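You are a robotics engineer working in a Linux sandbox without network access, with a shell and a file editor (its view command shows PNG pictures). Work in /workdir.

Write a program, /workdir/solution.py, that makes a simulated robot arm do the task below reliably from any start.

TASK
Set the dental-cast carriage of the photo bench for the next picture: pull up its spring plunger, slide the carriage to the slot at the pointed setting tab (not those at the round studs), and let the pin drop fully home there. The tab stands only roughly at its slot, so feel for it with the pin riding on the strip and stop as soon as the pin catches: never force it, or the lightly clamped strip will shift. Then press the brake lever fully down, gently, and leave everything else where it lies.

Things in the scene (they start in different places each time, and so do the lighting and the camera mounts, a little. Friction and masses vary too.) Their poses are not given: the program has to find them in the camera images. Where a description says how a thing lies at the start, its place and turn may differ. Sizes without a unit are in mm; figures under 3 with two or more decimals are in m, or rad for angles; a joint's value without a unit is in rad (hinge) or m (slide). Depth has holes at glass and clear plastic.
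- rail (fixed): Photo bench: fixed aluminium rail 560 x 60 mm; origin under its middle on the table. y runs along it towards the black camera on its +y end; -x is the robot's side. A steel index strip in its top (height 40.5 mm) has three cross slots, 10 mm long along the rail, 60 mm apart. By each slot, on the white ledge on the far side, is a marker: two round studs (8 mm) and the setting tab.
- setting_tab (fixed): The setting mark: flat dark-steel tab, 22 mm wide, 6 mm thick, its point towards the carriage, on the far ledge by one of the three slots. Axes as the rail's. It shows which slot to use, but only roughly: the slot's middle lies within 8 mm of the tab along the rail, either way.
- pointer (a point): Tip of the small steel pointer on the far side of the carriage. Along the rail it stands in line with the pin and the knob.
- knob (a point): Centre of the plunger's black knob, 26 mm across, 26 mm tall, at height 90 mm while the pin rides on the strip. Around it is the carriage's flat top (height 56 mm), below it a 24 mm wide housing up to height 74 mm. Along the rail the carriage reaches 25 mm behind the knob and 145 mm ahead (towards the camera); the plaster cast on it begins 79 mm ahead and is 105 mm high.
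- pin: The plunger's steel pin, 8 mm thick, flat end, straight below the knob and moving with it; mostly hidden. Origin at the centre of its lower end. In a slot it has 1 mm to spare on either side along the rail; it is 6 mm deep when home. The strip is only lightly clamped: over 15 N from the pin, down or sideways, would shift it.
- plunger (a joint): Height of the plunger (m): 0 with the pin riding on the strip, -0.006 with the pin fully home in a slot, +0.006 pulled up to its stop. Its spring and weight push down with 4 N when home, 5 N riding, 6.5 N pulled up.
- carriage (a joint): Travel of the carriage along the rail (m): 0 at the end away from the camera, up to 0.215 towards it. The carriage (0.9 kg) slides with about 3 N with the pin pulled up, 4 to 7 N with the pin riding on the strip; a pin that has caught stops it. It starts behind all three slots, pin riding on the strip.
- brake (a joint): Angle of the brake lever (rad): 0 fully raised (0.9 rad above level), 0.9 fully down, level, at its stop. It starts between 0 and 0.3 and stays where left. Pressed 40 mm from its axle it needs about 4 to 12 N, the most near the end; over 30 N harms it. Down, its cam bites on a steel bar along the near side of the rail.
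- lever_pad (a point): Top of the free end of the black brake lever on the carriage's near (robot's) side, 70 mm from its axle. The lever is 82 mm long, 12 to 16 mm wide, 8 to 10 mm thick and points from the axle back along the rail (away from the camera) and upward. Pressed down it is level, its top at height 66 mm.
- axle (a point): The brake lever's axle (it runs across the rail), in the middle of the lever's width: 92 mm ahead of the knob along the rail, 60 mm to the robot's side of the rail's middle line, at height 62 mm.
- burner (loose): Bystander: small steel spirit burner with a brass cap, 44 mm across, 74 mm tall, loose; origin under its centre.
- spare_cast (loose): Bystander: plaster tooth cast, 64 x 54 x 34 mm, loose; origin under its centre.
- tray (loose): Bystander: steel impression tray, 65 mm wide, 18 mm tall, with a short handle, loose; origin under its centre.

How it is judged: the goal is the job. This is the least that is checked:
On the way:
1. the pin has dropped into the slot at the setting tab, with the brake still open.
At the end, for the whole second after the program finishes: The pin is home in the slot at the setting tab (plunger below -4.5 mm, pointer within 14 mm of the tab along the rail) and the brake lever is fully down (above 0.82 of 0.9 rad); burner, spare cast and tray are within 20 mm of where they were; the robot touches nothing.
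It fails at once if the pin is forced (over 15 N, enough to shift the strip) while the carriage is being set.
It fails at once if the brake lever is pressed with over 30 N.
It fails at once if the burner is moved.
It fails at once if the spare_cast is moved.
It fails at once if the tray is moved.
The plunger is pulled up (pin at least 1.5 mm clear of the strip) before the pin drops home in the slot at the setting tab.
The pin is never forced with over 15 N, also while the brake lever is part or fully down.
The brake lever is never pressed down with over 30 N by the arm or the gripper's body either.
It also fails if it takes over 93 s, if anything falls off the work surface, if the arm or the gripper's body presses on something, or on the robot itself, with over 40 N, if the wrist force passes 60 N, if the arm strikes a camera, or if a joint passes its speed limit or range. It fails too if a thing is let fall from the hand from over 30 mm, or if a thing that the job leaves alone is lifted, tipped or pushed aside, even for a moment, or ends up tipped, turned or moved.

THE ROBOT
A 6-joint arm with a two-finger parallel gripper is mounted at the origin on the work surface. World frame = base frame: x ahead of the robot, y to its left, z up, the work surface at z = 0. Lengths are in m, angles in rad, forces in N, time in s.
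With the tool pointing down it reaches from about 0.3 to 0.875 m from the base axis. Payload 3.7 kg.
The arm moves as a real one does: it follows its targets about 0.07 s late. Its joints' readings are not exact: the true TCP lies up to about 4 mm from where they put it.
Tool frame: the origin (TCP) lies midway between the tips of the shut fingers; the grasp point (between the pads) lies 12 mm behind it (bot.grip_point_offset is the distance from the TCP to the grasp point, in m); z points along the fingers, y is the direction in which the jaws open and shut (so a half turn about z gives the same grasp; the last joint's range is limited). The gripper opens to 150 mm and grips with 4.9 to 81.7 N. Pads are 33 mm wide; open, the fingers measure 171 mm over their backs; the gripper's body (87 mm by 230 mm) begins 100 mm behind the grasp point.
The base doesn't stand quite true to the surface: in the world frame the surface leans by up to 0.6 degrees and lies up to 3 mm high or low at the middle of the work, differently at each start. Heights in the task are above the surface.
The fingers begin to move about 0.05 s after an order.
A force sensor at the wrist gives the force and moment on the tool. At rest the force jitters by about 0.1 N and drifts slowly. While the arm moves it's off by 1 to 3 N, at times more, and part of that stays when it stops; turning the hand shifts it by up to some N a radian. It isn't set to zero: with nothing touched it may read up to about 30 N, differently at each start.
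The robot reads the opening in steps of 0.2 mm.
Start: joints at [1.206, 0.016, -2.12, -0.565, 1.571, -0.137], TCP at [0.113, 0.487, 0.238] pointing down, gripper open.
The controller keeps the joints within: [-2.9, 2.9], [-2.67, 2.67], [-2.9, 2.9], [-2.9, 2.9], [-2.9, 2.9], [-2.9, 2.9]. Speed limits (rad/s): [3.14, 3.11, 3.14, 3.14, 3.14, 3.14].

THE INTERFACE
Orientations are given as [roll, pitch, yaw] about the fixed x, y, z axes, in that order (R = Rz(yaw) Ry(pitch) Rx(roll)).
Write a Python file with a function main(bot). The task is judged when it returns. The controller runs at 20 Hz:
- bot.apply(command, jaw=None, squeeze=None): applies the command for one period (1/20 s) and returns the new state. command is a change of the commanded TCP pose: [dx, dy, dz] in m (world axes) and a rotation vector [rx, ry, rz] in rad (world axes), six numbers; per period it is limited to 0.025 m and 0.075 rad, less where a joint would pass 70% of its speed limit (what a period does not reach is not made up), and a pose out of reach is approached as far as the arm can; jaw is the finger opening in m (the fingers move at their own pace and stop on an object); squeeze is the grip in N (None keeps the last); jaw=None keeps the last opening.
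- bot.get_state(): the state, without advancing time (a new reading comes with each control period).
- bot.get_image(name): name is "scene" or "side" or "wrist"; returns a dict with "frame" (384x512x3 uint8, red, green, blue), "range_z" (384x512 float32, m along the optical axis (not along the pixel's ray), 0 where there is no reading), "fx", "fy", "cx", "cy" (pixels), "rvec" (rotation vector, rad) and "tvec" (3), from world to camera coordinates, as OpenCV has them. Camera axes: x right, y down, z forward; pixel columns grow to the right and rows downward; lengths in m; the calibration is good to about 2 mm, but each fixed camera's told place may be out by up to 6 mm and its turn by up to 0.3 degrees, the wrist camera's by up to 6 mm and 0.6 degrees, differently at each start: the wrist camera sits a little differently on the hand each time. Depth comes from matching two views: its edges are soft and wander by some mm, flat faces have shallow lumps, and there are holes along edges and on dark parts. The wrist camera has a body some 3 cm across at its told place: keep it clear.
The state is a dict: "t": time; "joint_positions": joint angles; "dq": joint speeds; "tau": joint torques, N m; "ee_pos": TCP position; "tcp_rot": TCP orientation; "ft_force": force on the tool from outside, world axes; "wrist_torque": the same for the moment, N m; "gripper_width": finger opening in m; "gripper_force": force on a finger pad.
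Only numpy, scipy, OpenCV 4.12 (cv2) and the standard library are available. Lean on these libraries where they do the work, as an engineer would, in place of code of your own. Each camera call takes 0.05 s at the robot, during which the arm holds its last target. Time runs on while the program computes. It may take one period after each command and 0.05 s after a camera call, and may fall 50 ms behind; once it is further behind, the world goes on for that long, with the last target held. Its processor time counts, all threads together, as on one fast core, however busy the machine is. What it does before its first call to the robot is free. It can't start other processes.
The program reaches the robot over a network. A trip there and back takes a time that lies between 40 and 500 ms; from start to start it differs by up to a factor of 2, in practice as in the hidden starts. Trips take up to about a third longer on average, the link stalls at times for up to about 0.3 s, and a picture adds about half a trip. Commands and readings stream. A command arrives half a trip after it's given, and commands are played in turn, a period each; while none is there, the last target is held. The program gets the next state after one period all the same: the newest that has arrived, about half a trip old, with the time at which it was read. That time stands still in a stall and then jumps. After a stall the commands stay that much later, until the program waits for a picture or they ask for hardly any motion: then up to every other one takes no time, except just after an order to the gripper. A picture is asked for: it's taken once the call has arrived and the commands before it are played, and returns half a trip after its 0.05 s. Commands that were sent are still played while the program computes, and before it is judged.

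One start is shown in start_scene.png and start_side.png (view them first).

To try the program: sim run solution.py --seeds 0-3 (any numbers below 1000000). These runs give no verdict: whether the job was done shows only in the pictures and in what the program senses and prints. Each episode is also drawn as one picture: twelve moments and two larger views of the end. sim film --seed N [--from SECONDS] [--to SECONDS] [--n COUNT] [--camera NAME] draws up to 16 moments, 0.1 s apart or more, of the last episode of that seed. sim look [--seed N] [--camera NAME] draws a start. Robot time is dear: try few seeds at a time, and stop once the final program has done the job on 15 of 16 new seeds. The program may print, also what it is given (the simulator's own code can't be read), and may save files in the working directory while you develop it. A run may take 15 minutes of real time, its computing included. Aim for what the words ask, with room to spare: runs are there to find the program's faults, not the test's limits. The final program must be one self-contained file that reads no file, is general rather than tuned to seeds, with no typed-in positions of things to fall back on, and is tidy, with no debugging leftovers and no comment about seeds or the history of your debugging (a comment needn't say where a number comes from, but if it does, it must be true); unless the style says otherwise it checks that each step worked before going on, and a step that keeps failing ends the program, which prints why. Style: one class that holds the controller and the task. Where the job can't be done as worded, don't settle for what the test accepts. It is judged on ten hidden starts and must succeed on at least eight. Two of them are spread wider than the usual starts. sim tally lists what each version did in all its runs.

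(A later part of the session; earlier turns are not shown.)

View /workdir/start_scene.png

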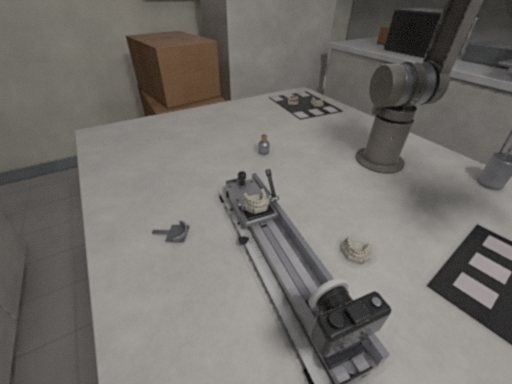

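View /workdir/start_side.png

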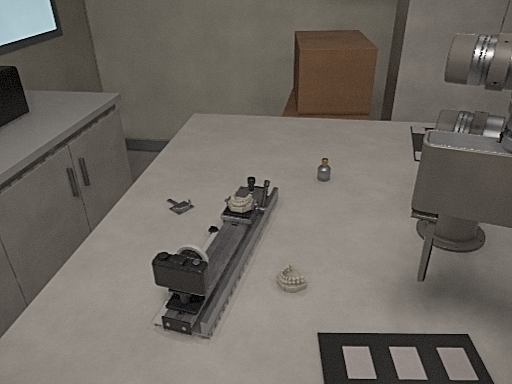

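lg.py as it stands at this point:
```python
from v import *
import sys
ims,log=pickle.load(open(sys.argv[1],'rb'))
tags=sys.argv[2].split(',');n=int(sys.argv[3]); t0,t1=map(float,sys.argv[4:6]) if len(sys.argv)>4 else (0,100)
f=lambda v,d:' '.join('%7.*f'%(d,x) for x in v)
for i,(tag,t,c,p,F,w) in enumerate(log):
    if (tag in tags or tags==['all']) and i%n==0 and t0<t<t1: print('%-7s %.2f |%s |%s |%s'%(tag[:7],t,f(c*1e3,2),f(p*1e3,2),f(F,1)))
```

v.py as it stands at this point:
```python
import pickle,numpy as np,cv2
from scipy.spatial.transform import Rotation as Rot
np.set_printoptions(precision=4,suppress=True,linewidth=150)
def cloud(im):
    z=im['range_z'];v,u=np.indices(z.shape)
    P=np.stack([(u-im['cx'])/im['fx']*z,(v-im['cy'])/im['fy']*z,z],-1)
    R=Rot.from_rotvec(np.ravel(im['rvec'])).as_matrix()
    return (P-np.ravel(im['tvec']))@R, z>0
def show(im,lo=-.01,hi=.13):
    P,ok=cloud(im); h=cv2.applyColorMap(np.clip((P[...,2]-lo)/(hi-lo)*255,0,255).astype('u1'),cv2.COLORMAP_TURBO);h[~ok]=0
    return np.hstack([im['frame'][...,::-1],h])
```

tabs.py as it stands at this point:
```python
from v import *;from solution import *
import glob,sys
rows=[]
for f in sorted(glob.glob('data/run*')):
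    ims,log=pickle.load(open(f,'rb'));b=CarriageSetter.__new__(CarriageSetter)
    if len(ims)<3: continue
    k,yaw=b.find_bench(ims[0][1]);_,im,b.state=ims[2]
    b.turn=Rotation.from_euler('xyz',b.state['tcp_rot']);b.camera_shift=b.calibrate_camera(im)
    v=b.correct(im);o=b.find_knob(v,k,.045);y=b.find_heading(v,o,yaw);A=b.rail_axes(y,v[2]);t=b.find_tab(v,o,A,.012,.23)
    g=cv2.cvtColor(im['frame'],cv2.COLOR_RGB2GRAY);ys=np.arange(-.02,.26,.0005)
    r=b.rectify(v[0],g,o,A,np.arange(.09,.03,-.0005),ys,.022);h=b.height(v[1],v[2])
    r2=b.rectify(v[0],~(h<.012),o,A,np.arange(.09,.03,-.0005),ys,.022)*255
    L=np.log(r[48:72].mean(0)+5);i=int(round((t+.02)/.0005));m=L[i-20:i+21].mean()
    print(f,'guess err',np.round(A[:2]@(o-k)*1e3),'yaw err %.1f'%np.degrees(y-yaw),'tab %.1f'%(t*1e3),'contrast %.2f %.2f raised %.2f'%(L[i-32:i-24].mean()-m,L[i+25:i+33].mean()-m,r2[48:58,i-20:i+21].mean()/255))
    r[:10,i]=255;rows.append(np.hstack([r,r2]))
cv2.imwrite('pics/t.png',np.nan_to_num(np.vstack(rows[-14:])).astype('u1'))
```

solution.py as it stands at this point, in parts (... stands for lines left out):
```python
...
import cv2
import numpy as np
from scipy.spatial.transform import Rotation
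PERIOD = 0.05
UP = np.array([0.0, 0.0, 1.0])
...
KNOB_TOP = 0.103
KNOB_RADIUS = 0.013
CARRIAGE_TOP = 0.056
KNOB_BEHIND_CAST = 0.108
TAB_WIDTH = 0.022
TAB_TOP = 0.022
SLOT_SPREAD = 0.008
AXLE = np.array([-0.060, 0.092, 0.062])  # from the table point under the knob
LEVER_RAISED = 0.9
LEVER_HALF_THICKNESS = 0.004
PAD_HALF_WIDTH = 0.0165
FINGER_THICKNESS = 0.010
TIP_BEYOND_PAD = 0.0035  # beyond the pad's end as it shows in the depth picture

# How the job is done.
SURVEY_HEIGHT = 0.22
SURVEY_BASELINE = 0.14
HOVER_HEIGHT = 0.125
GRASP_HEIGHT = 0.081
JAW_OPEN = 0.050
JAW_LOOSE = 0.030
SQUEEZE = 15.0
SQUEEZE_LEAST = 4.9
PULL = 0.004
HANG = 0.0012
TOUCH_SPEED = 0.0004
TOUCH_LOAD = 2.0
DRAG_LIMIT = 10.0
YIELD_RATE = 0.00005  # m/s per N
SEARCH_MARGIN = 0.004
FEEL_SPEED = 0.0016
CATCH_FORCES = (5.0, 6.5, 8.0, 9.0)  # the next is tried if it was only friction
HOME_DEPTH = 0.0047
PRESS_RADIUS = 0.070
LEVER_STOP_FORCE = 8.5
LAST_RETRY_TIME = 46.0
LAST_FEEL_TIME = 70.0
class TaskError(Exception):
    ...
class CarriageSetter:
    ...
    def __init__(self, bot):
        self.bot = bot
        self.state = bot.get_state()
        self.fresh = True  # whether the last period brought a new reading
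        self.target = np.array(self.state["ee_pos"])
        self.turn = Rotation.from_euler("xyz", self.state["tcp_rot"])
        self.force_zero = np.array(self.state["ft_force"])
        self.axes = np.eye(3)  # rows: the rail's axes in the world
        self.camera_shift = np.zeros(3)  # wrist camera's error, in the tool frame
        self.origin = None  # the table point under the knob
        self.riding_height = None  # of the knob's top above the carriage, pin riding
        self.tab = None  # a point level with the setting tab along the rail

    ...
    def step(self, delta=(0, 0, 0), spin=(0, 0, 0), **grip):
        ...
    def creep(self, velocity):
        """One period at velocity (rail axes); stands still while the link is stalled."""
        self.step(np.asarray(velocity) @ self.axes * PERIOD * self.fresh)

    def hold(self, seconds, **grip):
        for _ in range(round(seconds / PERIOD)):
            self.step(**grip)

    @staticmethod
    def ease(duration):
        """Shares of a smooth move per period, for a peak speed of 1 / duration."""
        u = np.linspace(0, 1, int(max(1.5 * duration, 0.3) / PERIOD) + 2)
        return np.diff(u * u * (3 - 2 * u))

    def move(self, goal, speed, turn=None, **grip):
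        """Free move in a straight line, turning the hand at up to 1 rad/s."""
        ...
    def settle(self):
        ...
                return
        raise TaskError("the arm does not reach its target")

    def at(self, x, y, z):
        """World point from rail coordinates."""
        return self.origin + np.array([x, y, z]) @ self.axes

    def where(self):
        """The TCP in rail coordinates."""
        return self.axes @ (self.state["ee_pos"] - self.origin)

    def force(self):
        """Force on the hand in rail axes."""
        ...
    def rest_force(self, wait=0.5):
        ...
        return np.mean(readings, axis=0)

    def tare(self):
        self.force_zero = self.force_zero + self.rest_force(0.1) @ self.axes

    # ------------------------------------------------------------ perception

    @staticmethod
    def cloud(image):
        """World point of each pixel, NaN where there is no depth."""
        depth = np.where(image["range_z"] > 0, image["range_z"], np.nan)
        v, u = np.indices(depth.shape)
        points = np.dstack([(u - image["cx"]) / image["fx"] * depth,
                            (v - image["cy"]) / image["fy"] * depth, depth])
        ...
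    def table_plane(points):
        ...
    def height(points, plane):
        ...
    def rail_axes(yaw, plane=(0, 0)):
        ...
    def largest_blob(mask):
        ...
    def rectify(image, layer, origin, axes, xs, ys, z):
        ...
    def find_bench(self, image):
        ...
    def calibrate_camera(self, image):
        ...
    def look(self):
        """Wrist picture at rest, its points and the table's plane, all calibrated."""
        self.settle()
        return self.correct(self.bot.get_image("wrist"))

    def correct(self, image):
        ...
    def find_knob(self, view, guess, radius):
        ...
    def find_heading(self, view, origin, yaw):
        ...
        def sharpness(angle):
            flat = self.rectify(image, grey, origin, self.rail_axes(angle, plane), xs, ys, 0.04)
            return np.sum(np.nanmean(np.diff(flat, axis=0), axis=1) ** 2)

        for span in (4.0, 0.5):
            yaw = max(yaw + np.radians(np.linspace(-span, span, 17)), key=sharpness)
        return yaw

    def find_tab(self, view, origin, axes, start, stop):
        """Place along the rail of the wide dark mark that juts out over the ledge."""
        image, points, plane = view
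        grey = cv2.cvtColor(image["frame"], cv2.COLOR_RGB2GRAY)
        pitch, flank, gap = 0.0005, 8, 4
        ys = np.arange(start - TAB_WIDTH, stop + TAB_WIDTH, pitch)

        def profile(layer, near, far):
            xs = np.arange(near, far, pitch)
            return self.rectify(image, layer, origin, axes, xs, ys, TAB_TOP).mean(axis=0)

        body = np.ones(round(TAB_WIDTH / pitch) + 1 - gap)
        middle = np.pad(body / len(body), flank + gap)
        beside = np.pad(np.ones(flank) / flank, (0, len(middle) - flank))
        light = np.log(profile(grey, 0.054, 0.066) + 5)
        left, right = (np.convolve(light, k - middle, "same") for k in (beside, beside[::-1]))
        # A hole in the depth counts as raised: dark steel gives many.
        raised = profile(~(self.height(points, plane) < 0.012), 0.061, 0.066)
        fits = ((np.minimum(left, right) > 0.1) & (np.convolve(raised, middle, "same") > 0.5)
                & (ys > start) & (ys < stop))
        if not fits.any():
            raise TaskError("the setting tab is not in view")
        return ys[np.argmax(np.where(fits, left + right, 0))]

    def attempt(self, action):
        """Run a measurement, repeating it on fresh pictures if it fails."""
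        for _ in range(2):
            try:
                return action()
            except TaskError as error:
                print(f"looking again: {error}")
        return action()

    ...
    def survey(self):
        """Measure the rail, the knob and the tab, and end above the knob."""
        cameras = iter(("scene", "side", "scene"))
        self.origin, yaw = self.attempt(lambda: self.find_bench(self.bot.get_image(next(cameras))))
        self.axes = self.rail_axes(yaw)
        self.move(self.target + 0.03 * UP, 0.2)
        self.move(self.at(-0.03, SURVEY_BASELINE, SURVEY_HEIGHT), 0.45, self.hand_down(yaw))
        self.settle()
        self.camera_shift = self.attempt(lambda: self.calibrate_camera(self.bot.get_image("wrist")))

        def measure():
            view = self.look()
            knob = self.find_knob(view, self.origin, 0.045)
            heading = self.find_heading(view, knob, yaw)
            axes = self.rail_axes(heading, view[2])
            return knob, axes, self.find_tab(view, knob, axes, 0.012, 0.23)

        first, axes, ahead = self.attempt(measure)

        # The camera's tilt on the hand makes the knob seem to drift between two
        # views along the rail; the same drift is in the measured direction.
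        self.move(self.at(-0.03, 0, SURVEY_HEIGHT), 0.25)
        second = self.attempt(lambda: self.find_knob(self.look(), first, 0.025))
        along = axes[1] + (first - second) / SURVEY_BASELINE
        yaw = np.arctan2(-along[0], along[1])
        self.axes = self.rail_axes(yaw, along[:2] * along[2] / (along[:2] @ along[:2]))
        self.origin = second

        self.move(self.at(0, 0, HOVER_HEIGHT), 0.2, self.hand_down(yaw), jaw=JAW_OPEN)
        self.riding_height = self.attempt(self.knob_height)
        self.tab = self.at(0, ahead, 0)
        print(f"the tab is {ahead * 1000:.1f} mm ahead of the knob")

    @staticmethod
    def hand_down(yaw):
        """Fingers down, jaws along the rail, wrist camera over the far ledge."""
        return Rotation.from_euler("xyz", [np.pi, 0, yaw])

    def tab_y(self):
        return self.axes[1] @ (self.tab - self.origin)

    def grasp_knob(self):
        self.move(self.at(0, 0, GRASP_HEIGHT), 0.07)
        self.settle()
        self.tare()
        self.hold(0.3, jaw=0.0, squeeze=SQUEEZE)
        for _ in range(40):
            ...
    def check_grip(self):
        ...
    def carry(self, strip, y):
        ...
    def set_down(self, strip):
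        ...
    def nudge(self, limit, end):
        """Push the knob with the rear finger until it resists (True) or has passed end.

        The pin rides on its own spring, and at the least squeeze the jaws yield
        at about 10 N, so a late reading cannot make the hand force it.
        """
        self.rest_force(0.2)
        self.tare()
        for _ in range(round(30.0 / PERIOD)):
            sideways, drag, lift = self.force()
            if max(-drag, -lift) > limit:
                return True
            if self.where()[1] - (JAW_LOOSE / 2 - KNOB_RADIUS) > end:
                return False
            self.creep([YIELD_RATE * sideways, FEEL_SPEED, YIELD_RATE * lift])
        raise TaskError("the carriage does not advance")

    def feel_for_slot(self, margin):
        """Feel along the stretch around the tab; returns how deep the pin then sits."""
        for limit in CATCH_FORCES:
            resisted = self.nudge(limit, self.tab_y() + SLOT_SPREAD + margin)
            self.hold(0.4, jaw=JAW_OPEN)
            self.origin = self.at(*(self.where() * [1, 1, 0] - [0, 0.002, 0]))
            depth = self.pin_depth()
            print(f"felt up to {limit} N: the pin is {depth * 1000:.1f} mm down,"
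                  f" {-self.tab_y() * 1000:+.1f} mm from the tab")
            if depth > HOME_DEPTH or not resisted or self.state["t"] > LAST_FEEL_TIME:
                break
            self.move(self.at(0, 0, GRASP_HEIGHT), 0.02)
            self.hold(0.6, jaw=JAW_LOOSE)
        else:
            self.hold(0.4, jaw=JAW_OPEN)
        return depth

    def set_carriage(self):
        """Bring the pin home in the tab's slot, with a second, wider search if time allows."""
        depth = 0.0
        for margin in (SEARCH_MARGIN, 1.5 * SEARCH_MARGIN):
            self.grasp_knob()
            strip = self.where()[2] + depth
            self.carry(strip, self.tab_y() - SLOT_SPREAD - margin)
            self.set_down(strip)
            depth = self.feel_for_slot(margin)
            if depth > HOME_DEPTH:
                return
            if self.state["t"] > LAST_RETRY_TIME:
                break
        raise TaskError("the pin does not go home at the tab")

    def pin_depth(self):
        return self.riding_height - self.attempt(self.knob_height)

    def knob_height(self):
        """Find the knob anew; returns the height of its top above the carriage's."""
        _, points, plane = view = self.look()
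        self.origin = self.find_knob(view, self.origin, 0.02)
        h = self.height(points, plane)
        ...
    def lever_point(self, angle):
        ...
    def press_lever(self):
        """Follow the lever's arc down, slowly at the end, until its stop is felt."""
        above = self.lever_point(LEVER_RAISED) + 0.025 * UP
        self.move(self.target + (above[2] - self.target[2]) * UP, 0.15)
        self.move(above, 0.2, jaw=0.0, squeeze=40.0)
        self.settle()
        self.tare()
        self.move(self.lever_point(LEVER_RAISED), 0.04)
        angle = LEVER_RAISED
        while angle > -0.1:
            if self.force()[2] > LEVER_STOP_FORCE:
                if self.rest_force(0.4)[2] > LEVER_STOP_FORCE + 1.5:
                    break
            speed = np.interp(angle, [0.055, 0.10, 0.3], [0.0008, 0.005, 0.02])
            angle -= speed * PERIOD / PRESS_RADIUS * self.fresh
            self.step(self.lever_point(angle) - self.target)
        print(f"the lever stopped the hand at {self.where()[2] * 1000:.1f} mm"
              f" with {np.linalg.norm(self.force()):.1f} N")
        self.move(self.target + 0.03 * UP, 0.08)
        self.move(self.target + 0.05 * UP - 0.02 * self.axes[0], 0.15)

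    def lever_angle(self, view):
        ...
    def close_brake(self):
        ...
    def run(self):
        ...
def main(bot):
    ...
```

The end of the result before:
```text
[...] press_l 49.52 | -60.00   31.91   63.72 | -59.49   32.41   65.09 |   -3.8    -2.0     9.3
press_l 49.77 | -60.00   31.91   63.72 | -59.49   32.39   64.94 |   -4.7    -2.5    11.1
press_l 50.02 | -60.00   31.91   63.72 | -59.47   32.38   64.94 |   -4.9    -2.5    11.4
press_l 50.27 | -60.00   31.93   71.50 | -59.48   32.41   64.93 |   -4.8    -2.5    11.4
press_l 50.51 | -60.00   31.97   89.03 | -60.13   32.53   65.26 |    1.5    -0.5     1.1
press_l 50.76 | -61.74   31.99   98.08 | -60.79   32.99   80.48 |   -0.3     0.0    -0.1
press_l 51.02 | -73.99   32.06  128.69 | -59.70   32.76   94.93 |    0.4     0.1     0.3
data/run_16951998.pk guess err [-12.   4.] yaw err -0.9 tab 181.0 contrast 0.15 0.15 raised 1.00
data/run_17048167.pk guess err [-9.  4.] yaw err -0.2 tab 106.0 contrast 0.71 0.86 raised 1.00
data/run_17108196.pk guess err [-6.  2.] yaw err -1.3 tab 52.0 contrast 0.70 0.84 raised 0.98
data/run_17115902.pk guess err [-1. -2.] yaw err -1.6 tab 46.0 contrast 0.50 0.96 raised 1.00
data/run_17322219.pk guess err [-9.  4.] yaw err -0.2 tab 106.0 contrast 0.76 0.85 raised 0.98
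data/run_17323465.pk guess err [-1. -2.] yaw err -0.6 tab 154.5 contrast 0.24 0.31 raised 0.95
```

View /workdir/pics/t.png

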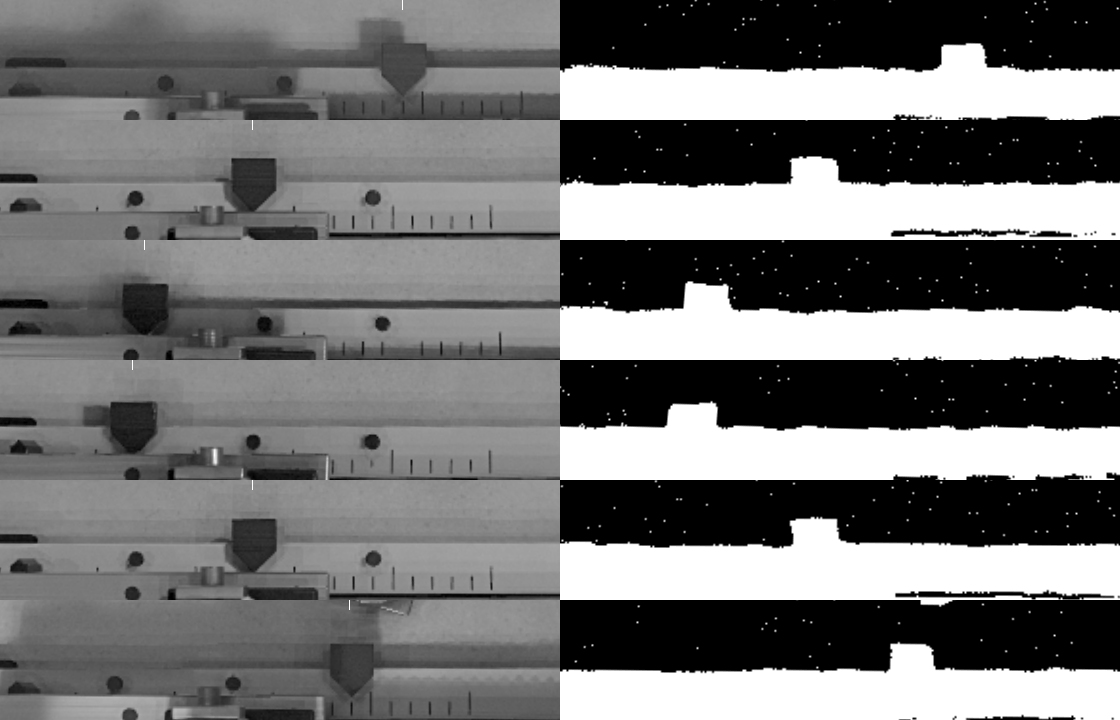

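```bash
cd /workdir; python3 - <<'E'
s=open('solution.py').read()
a=s.index('    def find_tab(');b=s.index('    def attempt(')
s=s[:a]+'''    def find_tab(self, view, origin, axes):
        """Place along the rail of the only marker that juts out over the ledge."""
        image, points, plane = view
        pitch = 0.0005
        half = round(TAB_WIDTH / 2 / pitch)
        ys = np.arange(-0.015, 0.25, pitch)

        def profile(layer, near, far):
            xs = np.arange(near, far, pitch)
            return self.rectify(image, layer, origin, axes, xs, ys, TAB_TOP).mean(axis=0)

        # A hole in the depth counts as raised: dark steel gives many.
        raised = profile(~(self.height(points, plane) < TAB_TOP / 2), 0.061, 0.066)
        flank = np.full(half, -0.5 / half)
        template = np.r_[flank, np.full(2 * half + 1, 1 / (2 * half + 1)), flank]
        match = np.nan_to_num(np.convolve(raised, template, "valid"))
        if match.max() < 0.5:
            raise TaskError("the setting tab is not in view")
        # Depth edges wander, so the picture's two edges give the exact place.
        grey = cv2.cvtColor(image["frame"], cv2.COLOR_RGB2GRAY)
        edges = np.abs(np.gradient(profile(grey, 0.055, 0.066)))
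        near = np.argmax(match) + 2 * half + np.arange(-4, 5)
        return ys[near[np.argmax(edges[near - half] + edges[near + half])]]

'''+s[b:]
s=s.replace("self.find_tab(view, knob, axes, 0.012, 0.23)","self.find_tab(view, knob, axes)")
s=s.replace('''        depth = 0.0
        for margin''','''        start, depth = self.origin, 0.0
        for margin''')
s=s.replace('''            self.carry(strip, self.tab_y() - SLOT_SPREAD - margin)
''','''            self.carry(strip, max(self.along(self.tab) - SLOT_SPREAD - margin, self.along(start)))
''')
s=s.replace('''    def tab_y(self):
        return self.axes[1] @ (self.tab - self.origin)

''','').replace("self.tab_y()","self.along(self.tab)")
s=s.replace('''    def where(self):''','''    def along(self, point):
        """How far a world point lies ahead of the origin."""
        return self.axes[1] @ (point - self.origin)

    def where(self):''')
s=s.replace('''        angle = LEVER_RAISED
        while angle > -0.1:
            if self.force()[2] > LEVER_STOP_FORCE:
                if self.rest_force(0.4)[2] > LEVER_STOP_FORCE + 1.5:
                    break
''','''        angle, limit = LEVER_RAISED, LEVER_STOP_FORCE
        while angle > -0.12:
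            if self.force()[2] > limit:
                # Friction eases off when the hand pauses; the stop does not.
                if self.rest_force(0.4)[2] > limit + 1.0 or limit > LEVER_STOP_FORCE + 4.0:
                    break
                limit += 1.5
''')
s=s.replace("# the table point under the knob\n        self.riding","# the table point under the knob where it was last seen\n        self.riding")
s=s.replace('''    def pin_depth(self):
''','''    def pin_depth(self):
        """How far the knob stands below its riding height."""
''')
s=s.replace("    def hand_down(yaw):","    def hand_down(yaw):")
open('solution.py','w').write(s)
E
sed -i 's/,A,.012,.23)/,A)/' tabs.py; python3 tabs.py
cat > prov.py <<'E'

_f=CarriageSetter.feel_for_slot
def _feel(self,margin):
    global CATCH_FORCES
    if margin<0.005:
        CATCH_FORCES=(2.0,6.5,8,9); return _f(self,-0.016)
    CATCH_FORCES=(12.5,); return _f(self,margin-0.002)
CarriageSetter.feel_for_slot=_feel
E
cat solution.py dbg.py prov.py > r.py; sim run r.py --seeds 5;  python3 lg.py $(ls -t data/run* | head -1) carry,set_down,nudge,feel_for_slot,grasp_knob 10 15 70
```

```text
data/run_16951998.pk guess err [-12.   4.] yaw err -0.9 tab 181.5 contrast 0.14 0.16 raised 1.00
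data/run_17048167.pk guess err [-9.  4.] yaw err -0.2 tab 107.0 contrast 0.66 0.87 raised 1.00
data/run_17108196.pk guess err [-6.  2.] yaw err -1.3 tab 52.5 contrast 0.69 0.85 raised 1.00
data/run_17115902.pk guess err [-1. -2.] yaw err -1.6 tab 47.5 contrast 0.37 0.97 raised 1.00
data/run_17322219.pk guess err [-9.  4.] yaw err -0.2 tab 107.0 contrast 0.70 0.88 raised 1.00
data/run_17323465.pk guess err [-1. -2.] yaw err -0.6 tab 155.5 contrast 0.21 0.33 raised 0.98
seed 5: ran (84.99 s, 2.15 s of it while the program computed)
  peaks (forces smoothed over 0.04 s; joint_speed as a share of its limit): {'wrist_N': 14.76, 'joint_speed': 0.35}
  printed:
    the tab is 53.0 mm ahead of the knob
    felt up to 2.0 N: the pin is -0.0 mm down, -12.9 mm from the tab
    felt up to 6.5 N: the pin is -0.0 mm down, -8.4 mm from the tab
    felt up to 12.5 N: the pin is 6.1 mm down, -0.3 mm from the tab
    the lever stopped the hand at 66.6 mm with 13.0 N
    the lever is -0.013 rad from level
    done after 83.1 s
    data/run_17501462.pk shift [-3.2 -1.  -2. ] knob h 0.046249567617296594 origin [ 0.561 -0.107 -0.003] along [0.0673 0.9977 0.0083]
seed 5 drawn, picture: /workdir/pics/film_10_5.png
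1 run
carry   15.06 |   0.09   22.92   85.00 |   0.04    9.91   85.20 |    1.2    -2.0    -6.1
carry   15.56 |   0.11   37.46   85.00 |   0.03   26.84   85.08 |    0.4    -1.9    -6.3
carry   16.07 |   0.12   40.64   85.00 |   0.09   39.27   85.11 |   -0.3    -2.3    -6.0
set_dow 16.56 |   0.12   40.64   83.93 |   0.11   40.88   85.15 |   -0.4    -2.1    -6.2
set_dow 17.06 |   0.12   40.64   82.27 |   0.20   40.85   83.94 |   -2.6    -1.2    -5.7
set_dow 17.57 |   0.12   40.64   82.27 |   0.18   40.85   82.51 |   -2.7    -0.5    -5.6
set_dow 18.07 |   0.06   40.64   82.11 |   0.17   40.87   82.46 |   -2.6    -0.4    -5.5
set_dow 18.57 |  -0.00   40.64   81.91 |   0.15   40.86   82.28 |   -2.4    -0.1    -5.4
set_dow 19.03 |  -0.06   40.64   81.71 |   0.13   40.85   82.12 |   -1.9    -0.2    -5.3
set_dow 19.56 |  -0.10   40.64   81.51 |   0.14   40.82   81.97 |   -1.1    -0.3    -5.3
set_dow 20.07 |  -0.12   40.64   81.31 |   0.12   40.81   81.79 |   -0.3    -0.5    -5.2
set_dow 20.57 |  -0.12   40.64   81.11 |   0.04   40.85   81.51 |    0.4    -0.5    -5.0
set_dow 21.06 |  -0.10   40.64   80.91 |   0.03   40.82   81.31 |    1.1     0.0    -5.1
set_dow 21.56 |  -0.08   40.64   80.95 |   0.08   40.79   81.22 |   -0.1     0.7    -2.5
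set_dow 22.07 |  -0.08   40.64   80.95 |   0.15   40.50   81.27 |    0.1    -0.1     0.2
nudge   23.07 |  -0.08   41.04   80.95 |  -0.03   40.64   81.12 |   -0.0    -0.1    -0.1
nudge   23.52 |  -0.08   41.84   80.95 |   0.01   41.03   81.07 |   -0.2     0.0    -0.0
nudge   24.07 |  -0.09   42.64   80.95 |  -0.16   42.27   80.84 |   -0.1    -0.3    -0.2
nudge   24.52 |  -0.09   43.36   80.94 |  -0.15   42.97   81.03 |   -0.2    -0.5    -0.3
feel_fo 25.04 |  -0.09   43.68   80.94 |  -0.17   43.33   81.06 |    0.1    -3.2    -0.9
feel_fo 26.18 |  -0.04    0.27   81.00 |  -0.36    4.39   81.22 |   -0.1    -0.2    -0.1
feel_fo 26.68 |  -0.00    0.00   81.00 |   0.37    0.43   81.93 |   -0.2     0.1    -0.1
nudge   27.19 |  -0.00    0.00   81.00 |   0.13    0.15   81.25 |   -0.1     0.1    -0.2
nudge   27.68 |  -0.00    0.24   81.00 |   0.06    0.15   81.18 |   -0.1    -0.1     0.1
nudge   28.18 |  -0.00    1.04   81.00 |   0.05    0.16   81.19 |   -0.1     0.1    -0.0
nudge   28.68 |  -0.00    1.84   81.00 |   0.25    1.28   81.18 |   -0.3    -0.1     0.1
nudge   29.18 |  -0.01    2.64   81.00 |  -0.09    2.21   80.89 |   -0.2    -0.3    -0.0
nudge   29.65 |  -0.01    3.44   81.00 |  -0.15    3.01   80.82 |   -0.2    -0.2    -0.1
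nudge   30.18 |  -0.01    4.24   80.99 |  -0.03    3.39   81.16 |    0.5    -2.7    -1.4
nudge   30.66 |   0.00    5.04   80.95 |  -0.05    4.36   81.15 |    0.5    -2.9    -1.4
nudge   31.18 |   0.00    5.84   80.92 |  -0.00    5.37   81.10 |   -0.4    -3.1    -1.0
nudge   31.67 |  -0.01    6.64   80.90 |   0.05    6.15   81.11 |   -1.0    -3.4    -0.8
nudge   32.17 |  -0.04    7.44   80.89 |   0.03    6.93   81.09 |   -1.1    -3.4    -0.4
grasp_k 33.77 |  -0.01    0.22   80.99 |  -0.03    3.54   81.15 |    0.1    -0.3    -0.1
grasp_k 34.25 |   0.00   -0.00   81.00 |   0.20    0.42   81.59 |    0.2    -0.0     0.2
grasp_k 34.76 |   0.00   -0.00   81.00 |   0.15    0.13   81.38 |   -0.0    -0.0     0.0
grasp_k 35.23 |   0.00   -0.00   81.00 |   0.09    0.34   81.20 |   -0.9     1.6     1.4
carry   35.76 |   0.00   -0.00   83.20 |   0.11    0.33   81.19 |   -0.8     1.5     1.6
carry   36.25 |   0.00   -0.00   84.99 |  -0.14    0.39   83.36 |    5.4     0.7    -5.8
carry   36.77 |   0.00   -0.00   84.99 |  -0.11    0.36   84.28 |    5.5     0.5    -6.0
carry   37.19 |   0.12   -1.78   84.99 |  -0.10    0.38   84.30 |    5.5     0.5    -5.9
carry   37.76 |   0.25   -5.14   84.99 |  -0.10   -0.81   84.38 |    4.7     2.0    -5.8
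carry   38.25 |   0.32   -6.02   84.99 |  -0.02   -4.56   84.77 |    2.8     2.0    -5.8
set_dow 38.77 |   0.32   -6.02   83.87 |   0.07   -5.91   85.01 |    0.7     1.8    -6.2
set_dow 39.24 |   0.32   -6.02   82.46 |   0.16   -6.08   83.27 |   -2.9     2.0    -5.4
set_dow 39.75 |   0.32   -6.02   82.46 |   0.16   -6.07   82.49 |   -3.9     1.7    -5.5
set_dow 40.25 |   0.23   -6.02   82.28 |   0.24   -6.06   82.56 |   -4.9     0.8    -5.5
set_dow 40.75 |   0.10   -6.02   82.08 |   0.28   -6.03   82.46 |   -4.8     0.2    -5.3
set_dow 41.27 |  -0.01   -6.02   81.88 |   0.23   -6.02   82.31 |   -4.2    -0.6    -5.2
set_dow 41.75 |  -0.10   -6.02   81.68 |   0.18   -5.98   82.16 |   -3.0    -1.1    -5.2
set_dow 42.24 |  -0.17   -6.02   81.48 |   0.13   -5.96   81.98 |   -1.8    -1.8    -5.2
set_dow 42.71 |  -0.20   -6.02   81.28 |   0.10   -5.91   81.81 |   -0.6    -2.1    -5.1
set_dow 43.22 |  -0.19   -6.02   81.08 |   0.05   -5.86   81.58 |    0.7    -2.0    -5.2
set_dow 43.75 |  -0.16   -6.02   80.88 |  -0.01   -5.85   81.30 |    1.7    -2.1    -5.2
set_dow 44.25 |  -0.14   -6.02   80.92 |   0.06   -5.87   81.22 |    0.3    -1.7    -2.4
set_dow 44.76 |  -0.14   -6.02   80.92 |   0.12   -5.72   81.16 |   -0.1    -0.2     0.2
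nudge   45.77 |  -0.13   -5.62   80.92 |  -0.11   -5.87   81.06 |    0.0    -0.1    -0.1
nudge   46.24 |  -0.13   -4.82   80.92 |  -0.03   -5.35   81.06 |    0.1     0.0     0.0
nudge   46.73 |  -0.13   -4.02   80.92 |  -0.20   -4.43   80.83 |    0.1    -0.1    -0.0
nudge   47.22 |  -0.13   -3.22   80.92 |  -0.27   -3.78   80.74 |    0.2    -0.5    -0.2
nudge   47.74 |  -0.11   -2.42   80.87 |  -0.34   -3.16   80.90 |    1.1    -2.6    -2.7
nudge   48.27 |  -0.10   -1.62   80.80 |  -0.24   -2.12   80.90 |   -0.7    -2.6    -2.6
nudge   48.73 |  -0.13   -0.82   80.74 |  -0.18   -1.36   80.89 |   -1.8    -2.8    -2.2
nudge   49.24 |  -0.19   -0.02   80.69 |  -0.08   -0.50   80.95 |   -2.1    -2.8    -2.1
nudge   49.73 |  -0.24    0.78   80.64 |  -0.10    0.30   80.89 |   -2.4    -2.9    -1.6
nudge   50.26 |  -0.30    1.58   80.61 |  -0.11    1.16   80.90 |   -2.0    -3.1    -1.1
nudge   50.75 |  -0.34    2.38   80.58 |  -0.14    1.87   80.89 |   -1.3    -3.0    -1.1
nudge   51.25 |  -0.37    3.18   80.56 |  -0.14    2.78   80.88 |   -0.9    -3.2    -0.6
nudge   51.76 |  -0.39    3.98   80.55 |  -0.16    3.56   80.90 |   -0.5    -3.1    -0.2
nudge   52.26 |  -0.40    4.78   80.55 |  -0.21    4.32   80.83 |   -0.2    -3.4     0.3
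nudge   52.76 |  -0.40    5.58   80.56 |  -0.23    5.12   80.84 |    0.1    -3.4     0.6
nudge   53.23 |  -0.39    6.38   80.58 |  -0.25    5.88   80.82 |    0.5    -3.4     1.0
nudge   53.76 |  -0.38    7.18   80.61 |  -0.28    6.76   80.82 |    0.9    -3.4     1.2
nudge   54.00 |  -0.36    7.74   80.63 |  -0.28    7.15   80.82 |    0.9    -3.5     1.2
nudge   54.73 |  -0.34    8.46   80.66 |  -0.30    8.00   80.78 |    0.9    -3.3     1.0
nudge   55.26 |  -0.33    9.10   80.66 |  -0.39    9.00   80.74 |    0.1    -2.0     0.3
nudge   55.77 |  -0.33    9.90   80.67 |  -0.42    9.54   80.71 |   -0.6    -2.1    -0.7
nudge   56.27 |  -0.36   10.70   80.65 |  -0.40   10.38   80.73 |   -0.7    -2.2    -1.2
nudge   56.76 |  -0.37   11.42   80.61 |  -0.46   10.56   80.72 |   -0.5    -4.8    -2.1
nudge   57.23 |  -0.38   12.22   80.54 |  -0.44   10.71   80.77 |    0.1    -7.2    -3.2
nudge   57.74 |  -0.36   13.02   80.45 |  -0.45   10.83   80.79 |    0.8    -9.4    -4.4
nudge   58.26 |  -0.34   13.82   80.33 |  -0.47   11.33   80.77 |    0.6    -9.9    -4.4
nudge   58.74 |  -0.33   14.62   80.23 |  -0.43   12.08   80.76 |    0.1   -10.0    -3.9
nudge   59.25 |  -0.33   15.34   80.15 |  -0.40   12.93   80.73 |   -0.2    -9.9    -3.0
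nudge   59.76 |  -0.34   16.14   80.08 |  -0.39   13.55   80.66 |   -0.8    -9.9    -2.3
nudge   60.27 |  -0.37   16.94   80.03 |  -0.31   14.37   80.72 |   -1.2    -9.8    -1.4
nudge   60.75 |  -0.40   17.74   80.00 |  -0.32   15.08   80.64 |   -1.4    -9.9    -1.1
nudge   61.22 |  -0.44   18.54   79.98 |  -0.31   15.82   80.61 |   -1.7    -9.9    -0.1
nudge   61.75 |  -0.48   19.34   79.98 |  -0.26   16.65   80.66 |   -1.3    -9.9    -0.8
nudge   62.25 |  -0.51   20.14   79.96 |  -0.30   17.41   80.65 |   -1.1    -9.8    -0.9
nudge   62.75 |  -0.54   20.94   79.94 |  -0.30   18.25   80.64 |   -0.6    -9.9    -1.1
nudge   63.26 |  -0.55   21.74   79.91 |  -0.28   19.07   80.64 |   -0.6    -9.9    -1.0
nudge   63.76 |  -0.57   22.54   79.90 |  -0.25   19.81   80.66 |   -0.8   -10.1    -0.8
nudge   64.26 |  -0.58   23.34   79.87 |  -0.32   20.61   80.57 |   -0.5   -10.0    -1.4
nudge   64.75 |  -0.60   24.14   79.85 |  -0.30   21.44   80.54 |   -0.9    -9.8    -0.4
nudge   65.23 |  -0.61   24.94   79.83 |  -0.31   22.23   80.57 |   -0.0    -9.8    -1.0
feel_fo 65.75 |  -0.61   25.18   79.83 |  -0.31   23.03   80.53 |   -0.4    -9.8    -0.8
```

```bash
cd /workdir; python3 - <<'E'
s=open('solution.py').read()
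s=s.replace('''        self.settle()
        return self.correct(self.bot.get_image("wrist"))

    def correct(self, image):
''','''        self.settle()
        image = self.bot.get_image("wrist")
''')
s=s.replace("    def attempt(self, action):","    @staticmethod\n    def attempt(action):")
s=s.replace("            self.origin = self.at(*(self.where() * [1, 1, 0] - [0, 0.002, 0]))\n","            self.origin = self.at(*self.where()[:2], 0) - JAW_PLAY * self.axes[1]\n")
s=s.replace("(JAW_LOOSE / 2 - KNOB_RADIUS)","JAW_PLAY").replace("JAW_LOOSE = 0.030\n","JAW_PLAY = 0.002\nJAW_LOOSE = 2 * (KNOB_RADIUS + JAW_PLAY)\n")
open('solution.py','w').write(s)
E
sed -n '1,60p;275,520p' solution.py; awk 'length>100' solution.py
```

```bash
cd /workdir; sim run solution.py --seeds 100-103
```

```text
"""Set the photo bench's carriage to the slot at the setting tab and close its brake.

Rail axes are used throughout: x across the rail (away from the robot), y along
it (towards the bench's camera), z up. Units are m, rad, N and s.
"""
import cv2
import numpy as np
from scipy.spatial.transform import Rotation

PERIOD = 0.05
UP = np.array([0.0, 0.0, 1.0])

# The bench and the hand.
KNOB_TOP = 0.103
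KNOB_RADIUS = 0.013
CARRIAGE_TOP = 0.056
KNOB_BEHIND_CAST = 0.108
TAB_WIDTH = 0.022
TAB_TOP = 0.022
SLOT_SPREAD = 0.008
AXLE = np.array([-0.060, 0.092, 0.062])  # from the table point under the knob
LEVER_RAISED = 0.9
LEVER_HALF_THICKNESS = 0.004
PAD_HALF_WIDTH = 0.0165
FINGER_THICKNESS = 0.010
TIP_BEYOND_PAD = 0.0035  # beyond the pad's end as it shows in the depth picture

# How the job is done.
SURVEY_HEIGHT = 0.22
SURVEY_BASELINE = 0.14
HOVER_HEIGHT = 0.125
GRASP_HEIGHT = 0.081
JAW_OPEN = 0.050
JAW_PLAY = 0.002
JAW_LOOSE = 2 * (KNOB_RADIUS + JAW_PLAY)
SQUEEZE = 15.0
SQUEEZE_LEAST = 4.9
PULL = 0.004
HANG = 0.0012
TOUCH_SPEED = 0.0004
TOUCH_LOAD = 2.0
DRAG_LIMIT = 10.0
YIELD_RATE = 0.00005  # m/s per N
SEARCH_MARGIN = 0.004
FEEL_SPEED = 0.0016
CATCH_FORCES = (5.0, 6.5, 8.0, 9.0)  # the next is tried if it was only friction
HOME_DEPTH = 0.0047
PRESS_RADIUS = 0.070
LEVER_STOP_FORCE = 8.5
LAST_RETRY_TIME = 46.0
LAST_FEEL_TIME = 70.0


class TaskError(Exception):
    """A step has failed for good."""


class CarriageSetter:
    """The arm's controller, its perception and the steps of the task."""


    def find_heading(self, view, origin, yaw):
        """The heading along which the rail's long edges line up most sharply."""
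        image, _, plane = view
        grey = cv2.cvtColor(image["frame"], cv2.COLOR_RGB2GRAY)
        xs, ys = np.arange(-0.06, 0.07, 0.0005), np.arange(0.0, 0.28, 0.002)

        def sharpness(angle):
            flat = self.rectify(image, grey, origin, self.rail_axes(angle, plane), xs, ys, 0.04)
            return np.sum(np.nanmean(np.diff(flat, axis=0), axis=1) ** 2)

        for span in (4.0, 0.5):
            yaw = max(yaw + np.radians(np.linspace(-span, span, 17)), key=sharpness)
        return yaw

    def find_tab(self, view, origin, axes):
        """Place along the rail of the only marker that juts out over the ledge."""
        image, points, plane = view
        pitch = 0.0005
        half = round(TAB_WIDTH / 2 / pitch)
        ys = np.arange(-0.015, 0.25, pitch)

        def profile(layer, near, far):
            xs = np.arange(near, far, pitch)
            return self.rectify(image, layer, origin, axes, xs, ys, TAB_TOP).mean(axis=0)

        # A hole in the depth counts as raised: dark steel gives many.
        raised = profile(~(self.height(points, plane) < TAB_TOP / 2), 0.061, 0.066)
        flank = np.full(half, -0.5 / half)
        template = np.r_[flank, np.full(2 * half + 1, 1 / (2 * half + 1)), flank]
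        match = np.nan_to_num(np.convolve(raised, template, "valid"))
        if match.max() < 0.5:
            raise TaskError("the setting tab is not in view")
        # Depth edges wander, so the picture's two edges give the exact place.
        grey = cv2.cvtColor(image["frame"], cv2.COLOR_RGB2GRAY)
        edges = np.abs(np.gradient(profile(grey, 0.055, 0.066)))
        near = np.argmax(match) + 2 * half + np.arange(-4, 5)
        return ys[near[np.argmax(edges[near - half] + edges[near + half])]]

    @staticmethod
    def attempt(action):
        """Run a measurement, repeating it on fresh pictures if it fails."""
        for _ in range(2):
            try:
                return action()
            except TaskError as error:
                print(f"looking again: {error}")
        return action()

    # ------------------------------------------------------------------ task

    def survey(self):
        """Measure the rail, the knob and the tab, and end above the knob."""
        cameras = iter(("scene", "side", "scene"))
        self.origin, yaw = self.attempt(lambda: self.find_bench(self.bot.get_image(next(cameras))))
        self.axes = self.rail_axes(yaw)
        self.move(self.target + 0.03 * UP, 0.2)
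        self.move(self.at(-0.03, SURVEY_BASELINE, SURVEY_HEIGHT), 0.45, self.hand_down(yaw))
        self.settle()
        self.camera_shift = self.attempt(lambda: self.calibrate_camera(self.bot.get_image("wrist")))

        def measure():
            view = self.look()
            knob = self.find_knob(view, self.origin, 0.045)
            heading = self.find_heading(view, knob, yaw)
            axes = self.rail_axes(heading, view[2])
            return knob, axes, self.find_tab(view, knob, axes)

        first, axes, ahead = self.attempt(measure)

        # The camera's tilt on the hand makes the knob seem to drift between two
        # views along the rail; the same drift is in the measured direction.
        self.move(self.at(-0.03, 0, SURVEY_HEIGHT), 0.25)
        second = self.attempt(lambda: self.find_knob(self.look(), first, 0.025))
        along = axes[1] + (first - second) / SURVEY_BASELINE
        yaw = np.arctan2(-along[0], along[1])
        self.axes = self.rail_axes(yaw, along[:2] * along[2] / (along[:2] @ along[:2]))
        self.origin = second

        self.move(self.at(0, 0, HOVER_HEIGHT), 0.2, self.hand_down(yaw), jaw=JAW_OPEN)
        self.riding_height = self.attempt(self.knob_height)
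        self.tab = self.at(0, ahead, 0)
        print(f"the tab is {ahead * 1000:.1f} mm ahead of the knob")

    @staticmethod
    def hand_down(yaw):
        """Fingers down, jaws along the rail, wrist camera over the far ledge."""
        return Rotation.from_euler("xyz", [np.pi, 0, yaw])

    def grasp_knob(self):
        self.move(self.at(0, 0, GRASP_HEIGHT), 0.07)
        self.settle()
        self.tare()
        self.hold(0.3, jaw=0.0, squeeze=SQUEEZE)
        for _ in range(40):
            self.step()
            if self.state["gripper_force"] > 0.7 * SQUEEZE:
                break
        self.hold(0.2)
        self.check_grip()

    def check_grip(self):
        if abs(self.state["gripper_width"] - 2 * KNOB_RADIUS) > 0.004:
            raise TaskError("the knob is not between the fingers")

    def carry(self, strip, y):
        """Pull the plunger up and slide to y; strip is the TCP's height with the pin riding."""
        self.move(self.target + (strip + PULL - self.where()[2]) * self.axes[2], 0.008)
        if not -11.0 < self.rest_force()[2] < -3.0:
            raise TaskError("the plunger does not come up freely")
        distance = y - self.where()[1]
        for share in self.ease(max(abs(distance) / 0.035, 0.8)):
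            sideways, drag, _ = self.force()
            if abs(drag) > DRAG_LIMIT:
                raise TaskError("the carriage does not slide freely")
            self.step(np.array([YIELD_RATE * sideways * PERIOD, distance * share, 0]) @ self.axes)
        self.rest_force(0.2)
        self.check_grip()

    def set_down(self, strip):
        """Lower the pin until the strip begins to bear it, and let go of the knob."""
        self.move(self.target + (strip + HANG - self.where()[2]) * self.axes[2], 0.006)
        spring = self.rest_force()[2]
        for _ in range(round(8.0 / PERIOD)):
            sideways, _, lift = self.force()
            if lift - spring > TOUCH_LOAD:
                break
            self.creep([YIELD_RATE * sideways, 0, -TOUCH_SPEED])
        self.step(0.0002 * self.axes[2], jaw=JAW_LOOSE, squeeze=SQUEEZE_LEAST)
        self.hold(0.6)

    def nudge(self, limit, end):
        """Push the knob with the rear finger until it resists (True) or has passed end.

        The pin rides on its own spring, and at the least squeeze the jaws yield
        at about 10 N, so a late reading cannot make the hand force it.
        """
        self.rest_force(0.2)
        self.tare()
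        for _ in range(round(30.0 / PERIOD)):
            sideways, drag, lift = self.force()
            if max(-drag, -lift) > limit:
                return True
            if self.where()[1] - JAW_PLAY > end:
                return False
            self.creep([YIELD_RATE * sideways, FEEL_SPEED, YIELD_RATE * lift])
        raise TaskError("the carriage does not advance")

    def feel_for_slot(self, margin):
        """Feel along the stretch around the tab; returns how deep the pin then sits."""
        for limit in CATCH_FORCES:
            resisted = self.nudge(limit, self.along(self.tab) + SLOT_SPREAD + margin)
            self.hold(0.4, jaw=JAW_OPEN)
            self.origin = self.at(*self.where()[:2], 0) - JAW_PLAY * self.axes[1]
            depth = self.pin_depth()
            print(f"felt up to {limit} N: the pin is {depth * 1000:.1f} mm down,"
                  f" {-self.along(self.tab) * 1000:+.1f} mm from the tab")
            if depth > HOME_DEPTH or not resisted or self.state["t"] > LAST_FEEL_TIME:
                break
            self.move(self.at(0, 0, GRASP_HEIGHT), 0.02)
            self.hold(0.6, jaw=JAW_LOOSE)
        else:
            self.hold(0.4, jaw=JAW_OPEN)
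        return depth

    def set_carriage(self):
        """Bring the pin home in the tab's slot, with a second, wider search if time allows."""
        start, depth = self.origin, 0.0
        for margin in (SEARCH_MARGIN, 1.5 * SEARCH_MARGIN):
            self.grasp_knob()
            strip = self.where()[2] + depth
            self.carry(strip, max(self.along(self.tab) - SLOT_SPREAD - margin, self.along(start)))
            self.set_down(strip)
            depth = self.feel_for_slot(margin)
            if depth > HOME_DEPTH:
                return
            if self.state["t"] > LAST_RETRY_TIME:
                break
        raise TaskError("the pin does not go home at the tab")

    def pin_depth(self):
        """How far the knob stands below its riding height."""
        return self.riding_height - self.attempt(self.knob_height)

    def knob_height(self):
        """Find the knob anew; returns the height of its top above the carriage's."""
        _, points, plane = view = self.look()
        self.origin = self.find_knob(view, self.origin, 0.02)
        h = self.height(points, plane)
        radius = np.linalg.norm(points[..., :2] - self.origin[:2], axis=2)
        knob = (radius < 0.009) & (np.abs(h - KNOB_TOP) < 0.015)
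        deck = (radius < 0.04) & (np.abs(h - CARRIAGE_TOP) < 0.004)
        if min(knob.sum(), deck.sum()) < 20:
            raise TaskError("there is no depth on the knob or the carriage")
        return np.median(h[knob]) - np.median(h[deck])

    def lever_point(self, angle):
        """TCP that puts the shut fingers' rear edge on the lever at an angle above level."""
        c, s = np.cos(angle), np.sin(angle)
        return self.at(*(AXLE + [0, FINGER_THICKNESS - PRESS_RADIUS * c + LEVER_HALF_THICKNESS * s,
                                 PRESS_RADIUS * s + LEVER_HALF_THICKNESS * c]))

    def press_lever(self):
        """Follow the lever's arc down, slowly at the end, until its stop is felt."""
        above = self.lever_point(LEVER_RAISED) + 0.025 * UP
        self.move(self.target + (above[2] - self.target[2]) * UP, 0.15)
        self.move(above, 0.2, jaw=0.0, squeeze=40.0)
        self.settle()
        self.tare()
        self.move(self.lever_point(LEVER_RAISED), 0.04)
        angle, limit = LEVER_RAISED, LEVER_STOP_FORCE
        while angle > -0.12:
            if self.force()[2] > limit:
                # Friction eases off when the hand pauses; the stop does not.
                if self.rest_force(0.4)[2] > limit + 1.0 or limit > LEVER_STOP_FORCE + 4.0:
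                    break
                limit += 1.5
            speed = np.interp(angle, [0.055, 0.10, 0.3], [0.0008, 0.005, 0.02])
            angle -= speed * PERIOD / PRESS_RADIUS * self.fresh
            self.step(self.lever_point(angle) - self.target)
        print(f"the lever stopped the hand at {self.where()[2] * 1000:.1f} mm"
              f" with {np.linalg.norm(self.force()):.1f} N")
        self.move(self.target + 0.03 * UP, 0.08)
        self.move(self.target + 0.05 * UP - 0.02 * self.axes[0], 0.15)

    def lever_angle(self, view):
        """The lever's angle above level, from the height of its outer half."""
        _, points, plane = view
        q = (points - self.origin) @ self.axes.T - AXLE
        rise = self.height(points, plane) - AXLE[2] - LEVER_HALF_THICKNESS
        on_lever = ((np.abs(q[..., 0]) < 0.005) & (q[..., 1] < -0.02) & (rise > -0.006)
                    & (np.abs(np.hypot(q[..., 1], rise) - 0.055) < 0.02))
        if on_lever.sum() < 20:
            raise TaskError("the lever is not in view")
        return np.median(np.arctan2(rise[on_lever], -q[on_lever][:, 1]))

    def close_brake(self):
        for _ in range(2):
            self.press_lever()
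            angle = self.attempt(lambda: self.lever_angle(self.look()))
            print(f"the lever is {angle:+.3f} rad from level")
            if angle < 0.05:
                return
        raise TaskError("the brake lever does not go fully down")

    def run(self):
```

```text
seed 100: ran (53.12 s, 0.74 s of it while the program computed)
  peaks (forces smoothed over 0.04 s; joint_speed as a share of its limit): {'wrist_N': 11.58, 'joint_speed': 0.36}
  printed:
    the tab is 51.5 mm ahead of the knob
    felt up to 5.0 N: the pin is 6.0 mm down, +3.4 mm from the tab
    the lever stopped the hand at 66.7 mm with 11.8 N
    the lever is -0.016 rad from level
    done after 51.3 s
seed 101: ran (59.78 s, 1.13 s of it while the program computed)
  peaks (forces smoothed over 0.04 s; joint_speed as a share of its limit): {'wrist_N': 12.38, 'joint_speed': 0.35}
  printed:
    looking again: nothing in view has the bench's shape
    the tab is 116.0 mm ahead of the knob
    felt up to 5.0 N: the pin is 6.1 mm down, +8.7 mm from the tab
    the lever stopped the hand at 66.1 mm with 12.7 N
    the lever is -0.019 rad from level
    done after 57.9 s
seed 102: ran (50.19 s, 0.74 s of it while the program computed)
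  peaks (forces smoothed over 0.04 s; joint_speed as a share of its limit): {'wrist_N': 11.52, 'joint_speed': 0.4}
  printed:
    looking again: nothing in view has the bench's shape
    the tab is 48.5 mm ahead of the knob
    felt up to 5.0 N: the pin is 6.1 mm down, +1.8 mm from the tab
    the lever stopped the hand at 66.2 mm with 11.7 N
    the lever is -0.019 rad from level
    done after 48.5 s
seed 103: ran (51.66 s, 1.2 s of it while the program computed)
  peaks (forces smoothed over 0.04 s; joint_speed as a share of its limit): {'wrist_N': 11.4, 'joint_speed': 0.35}
  printed:
    the tab is 156.5 mm ahead of the knob
    felt up to 5.0 N: the pin is 6.0 mm down, -4.6 mm from the tab
    the lever stopped the hand at 66.5 mm with 11.5 N
    the lever is -0.011 rad from level
    done after 49.9 s
seed 100 drawn, picture: /workdir/pics/film_14_100.png
seed 101 drawn, picture: /workdir/pics/film_14_101.png
seed 102 drawn, picture: /workdir/pics/film_14_102.png
seed 103 drawn, picture: /workdir/pics/film_14_103.png
4 run
```

```bash
cd /workdir; cat > grab.py <<'E'
import pickle,time
def main(bot):
    pickle.dump([bot.get_image(n) for n in('scene','side')],open('data/grab_%d.pk'%(time.time()*1e4%1e9),'wb'))
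E
sim run grab.py --seeds 101-102 | tail -1; cat > gb.py <<'E'
from v import *;from solution import *
import glob
b=CarriageSetter.__new__(CarriageSetter);rows=[]
for f in sorted(glob.glob('data/grab*')):
    r=[]
    for im in pickle.load(open(f,'rb')):
        try: print(f,b.find_bench(im))
        except TaskError as e: print(f,e)
        P=b.cloud(im);h=b.height(P,b.table_plane(P));k=(h>.028)&(h<.22)&(abs(P[...,:2]).max(2)<1)
        I=np.zeros((384,384,3),'u1');ij=((P[k][:,:2]+[0,.5])*384).astype(int).clip(0,383);I[ij[:,0],ij[:,1]]=cv2.applyColorMap((h[k]*1100).astype('u1'),cv2.COLORMAP_TURBO)[:,0]
        r+=[im['frame'][...,::-1],I]
    rows.append(np.hstack(r))
cv2.imwrite('pics/t.png',np.vstack(rows[:4]))
E
python3 gb.py
```

View /workdir/pics/t.png

```text
2 run
data/grab_176056015.pk nothing in view has the bench's shape
data/grab_176056015.pk (array([ 0.57, -0.15,  0.  ]), np.float64(0.03490658503988659))
data/grab_176064158.pk nothing in view has the bench's shape
data/grab_176064158.pk (array([ 0.4881, -0.2145,  0.    ]), np.float64(-0.061086523819801536))
```

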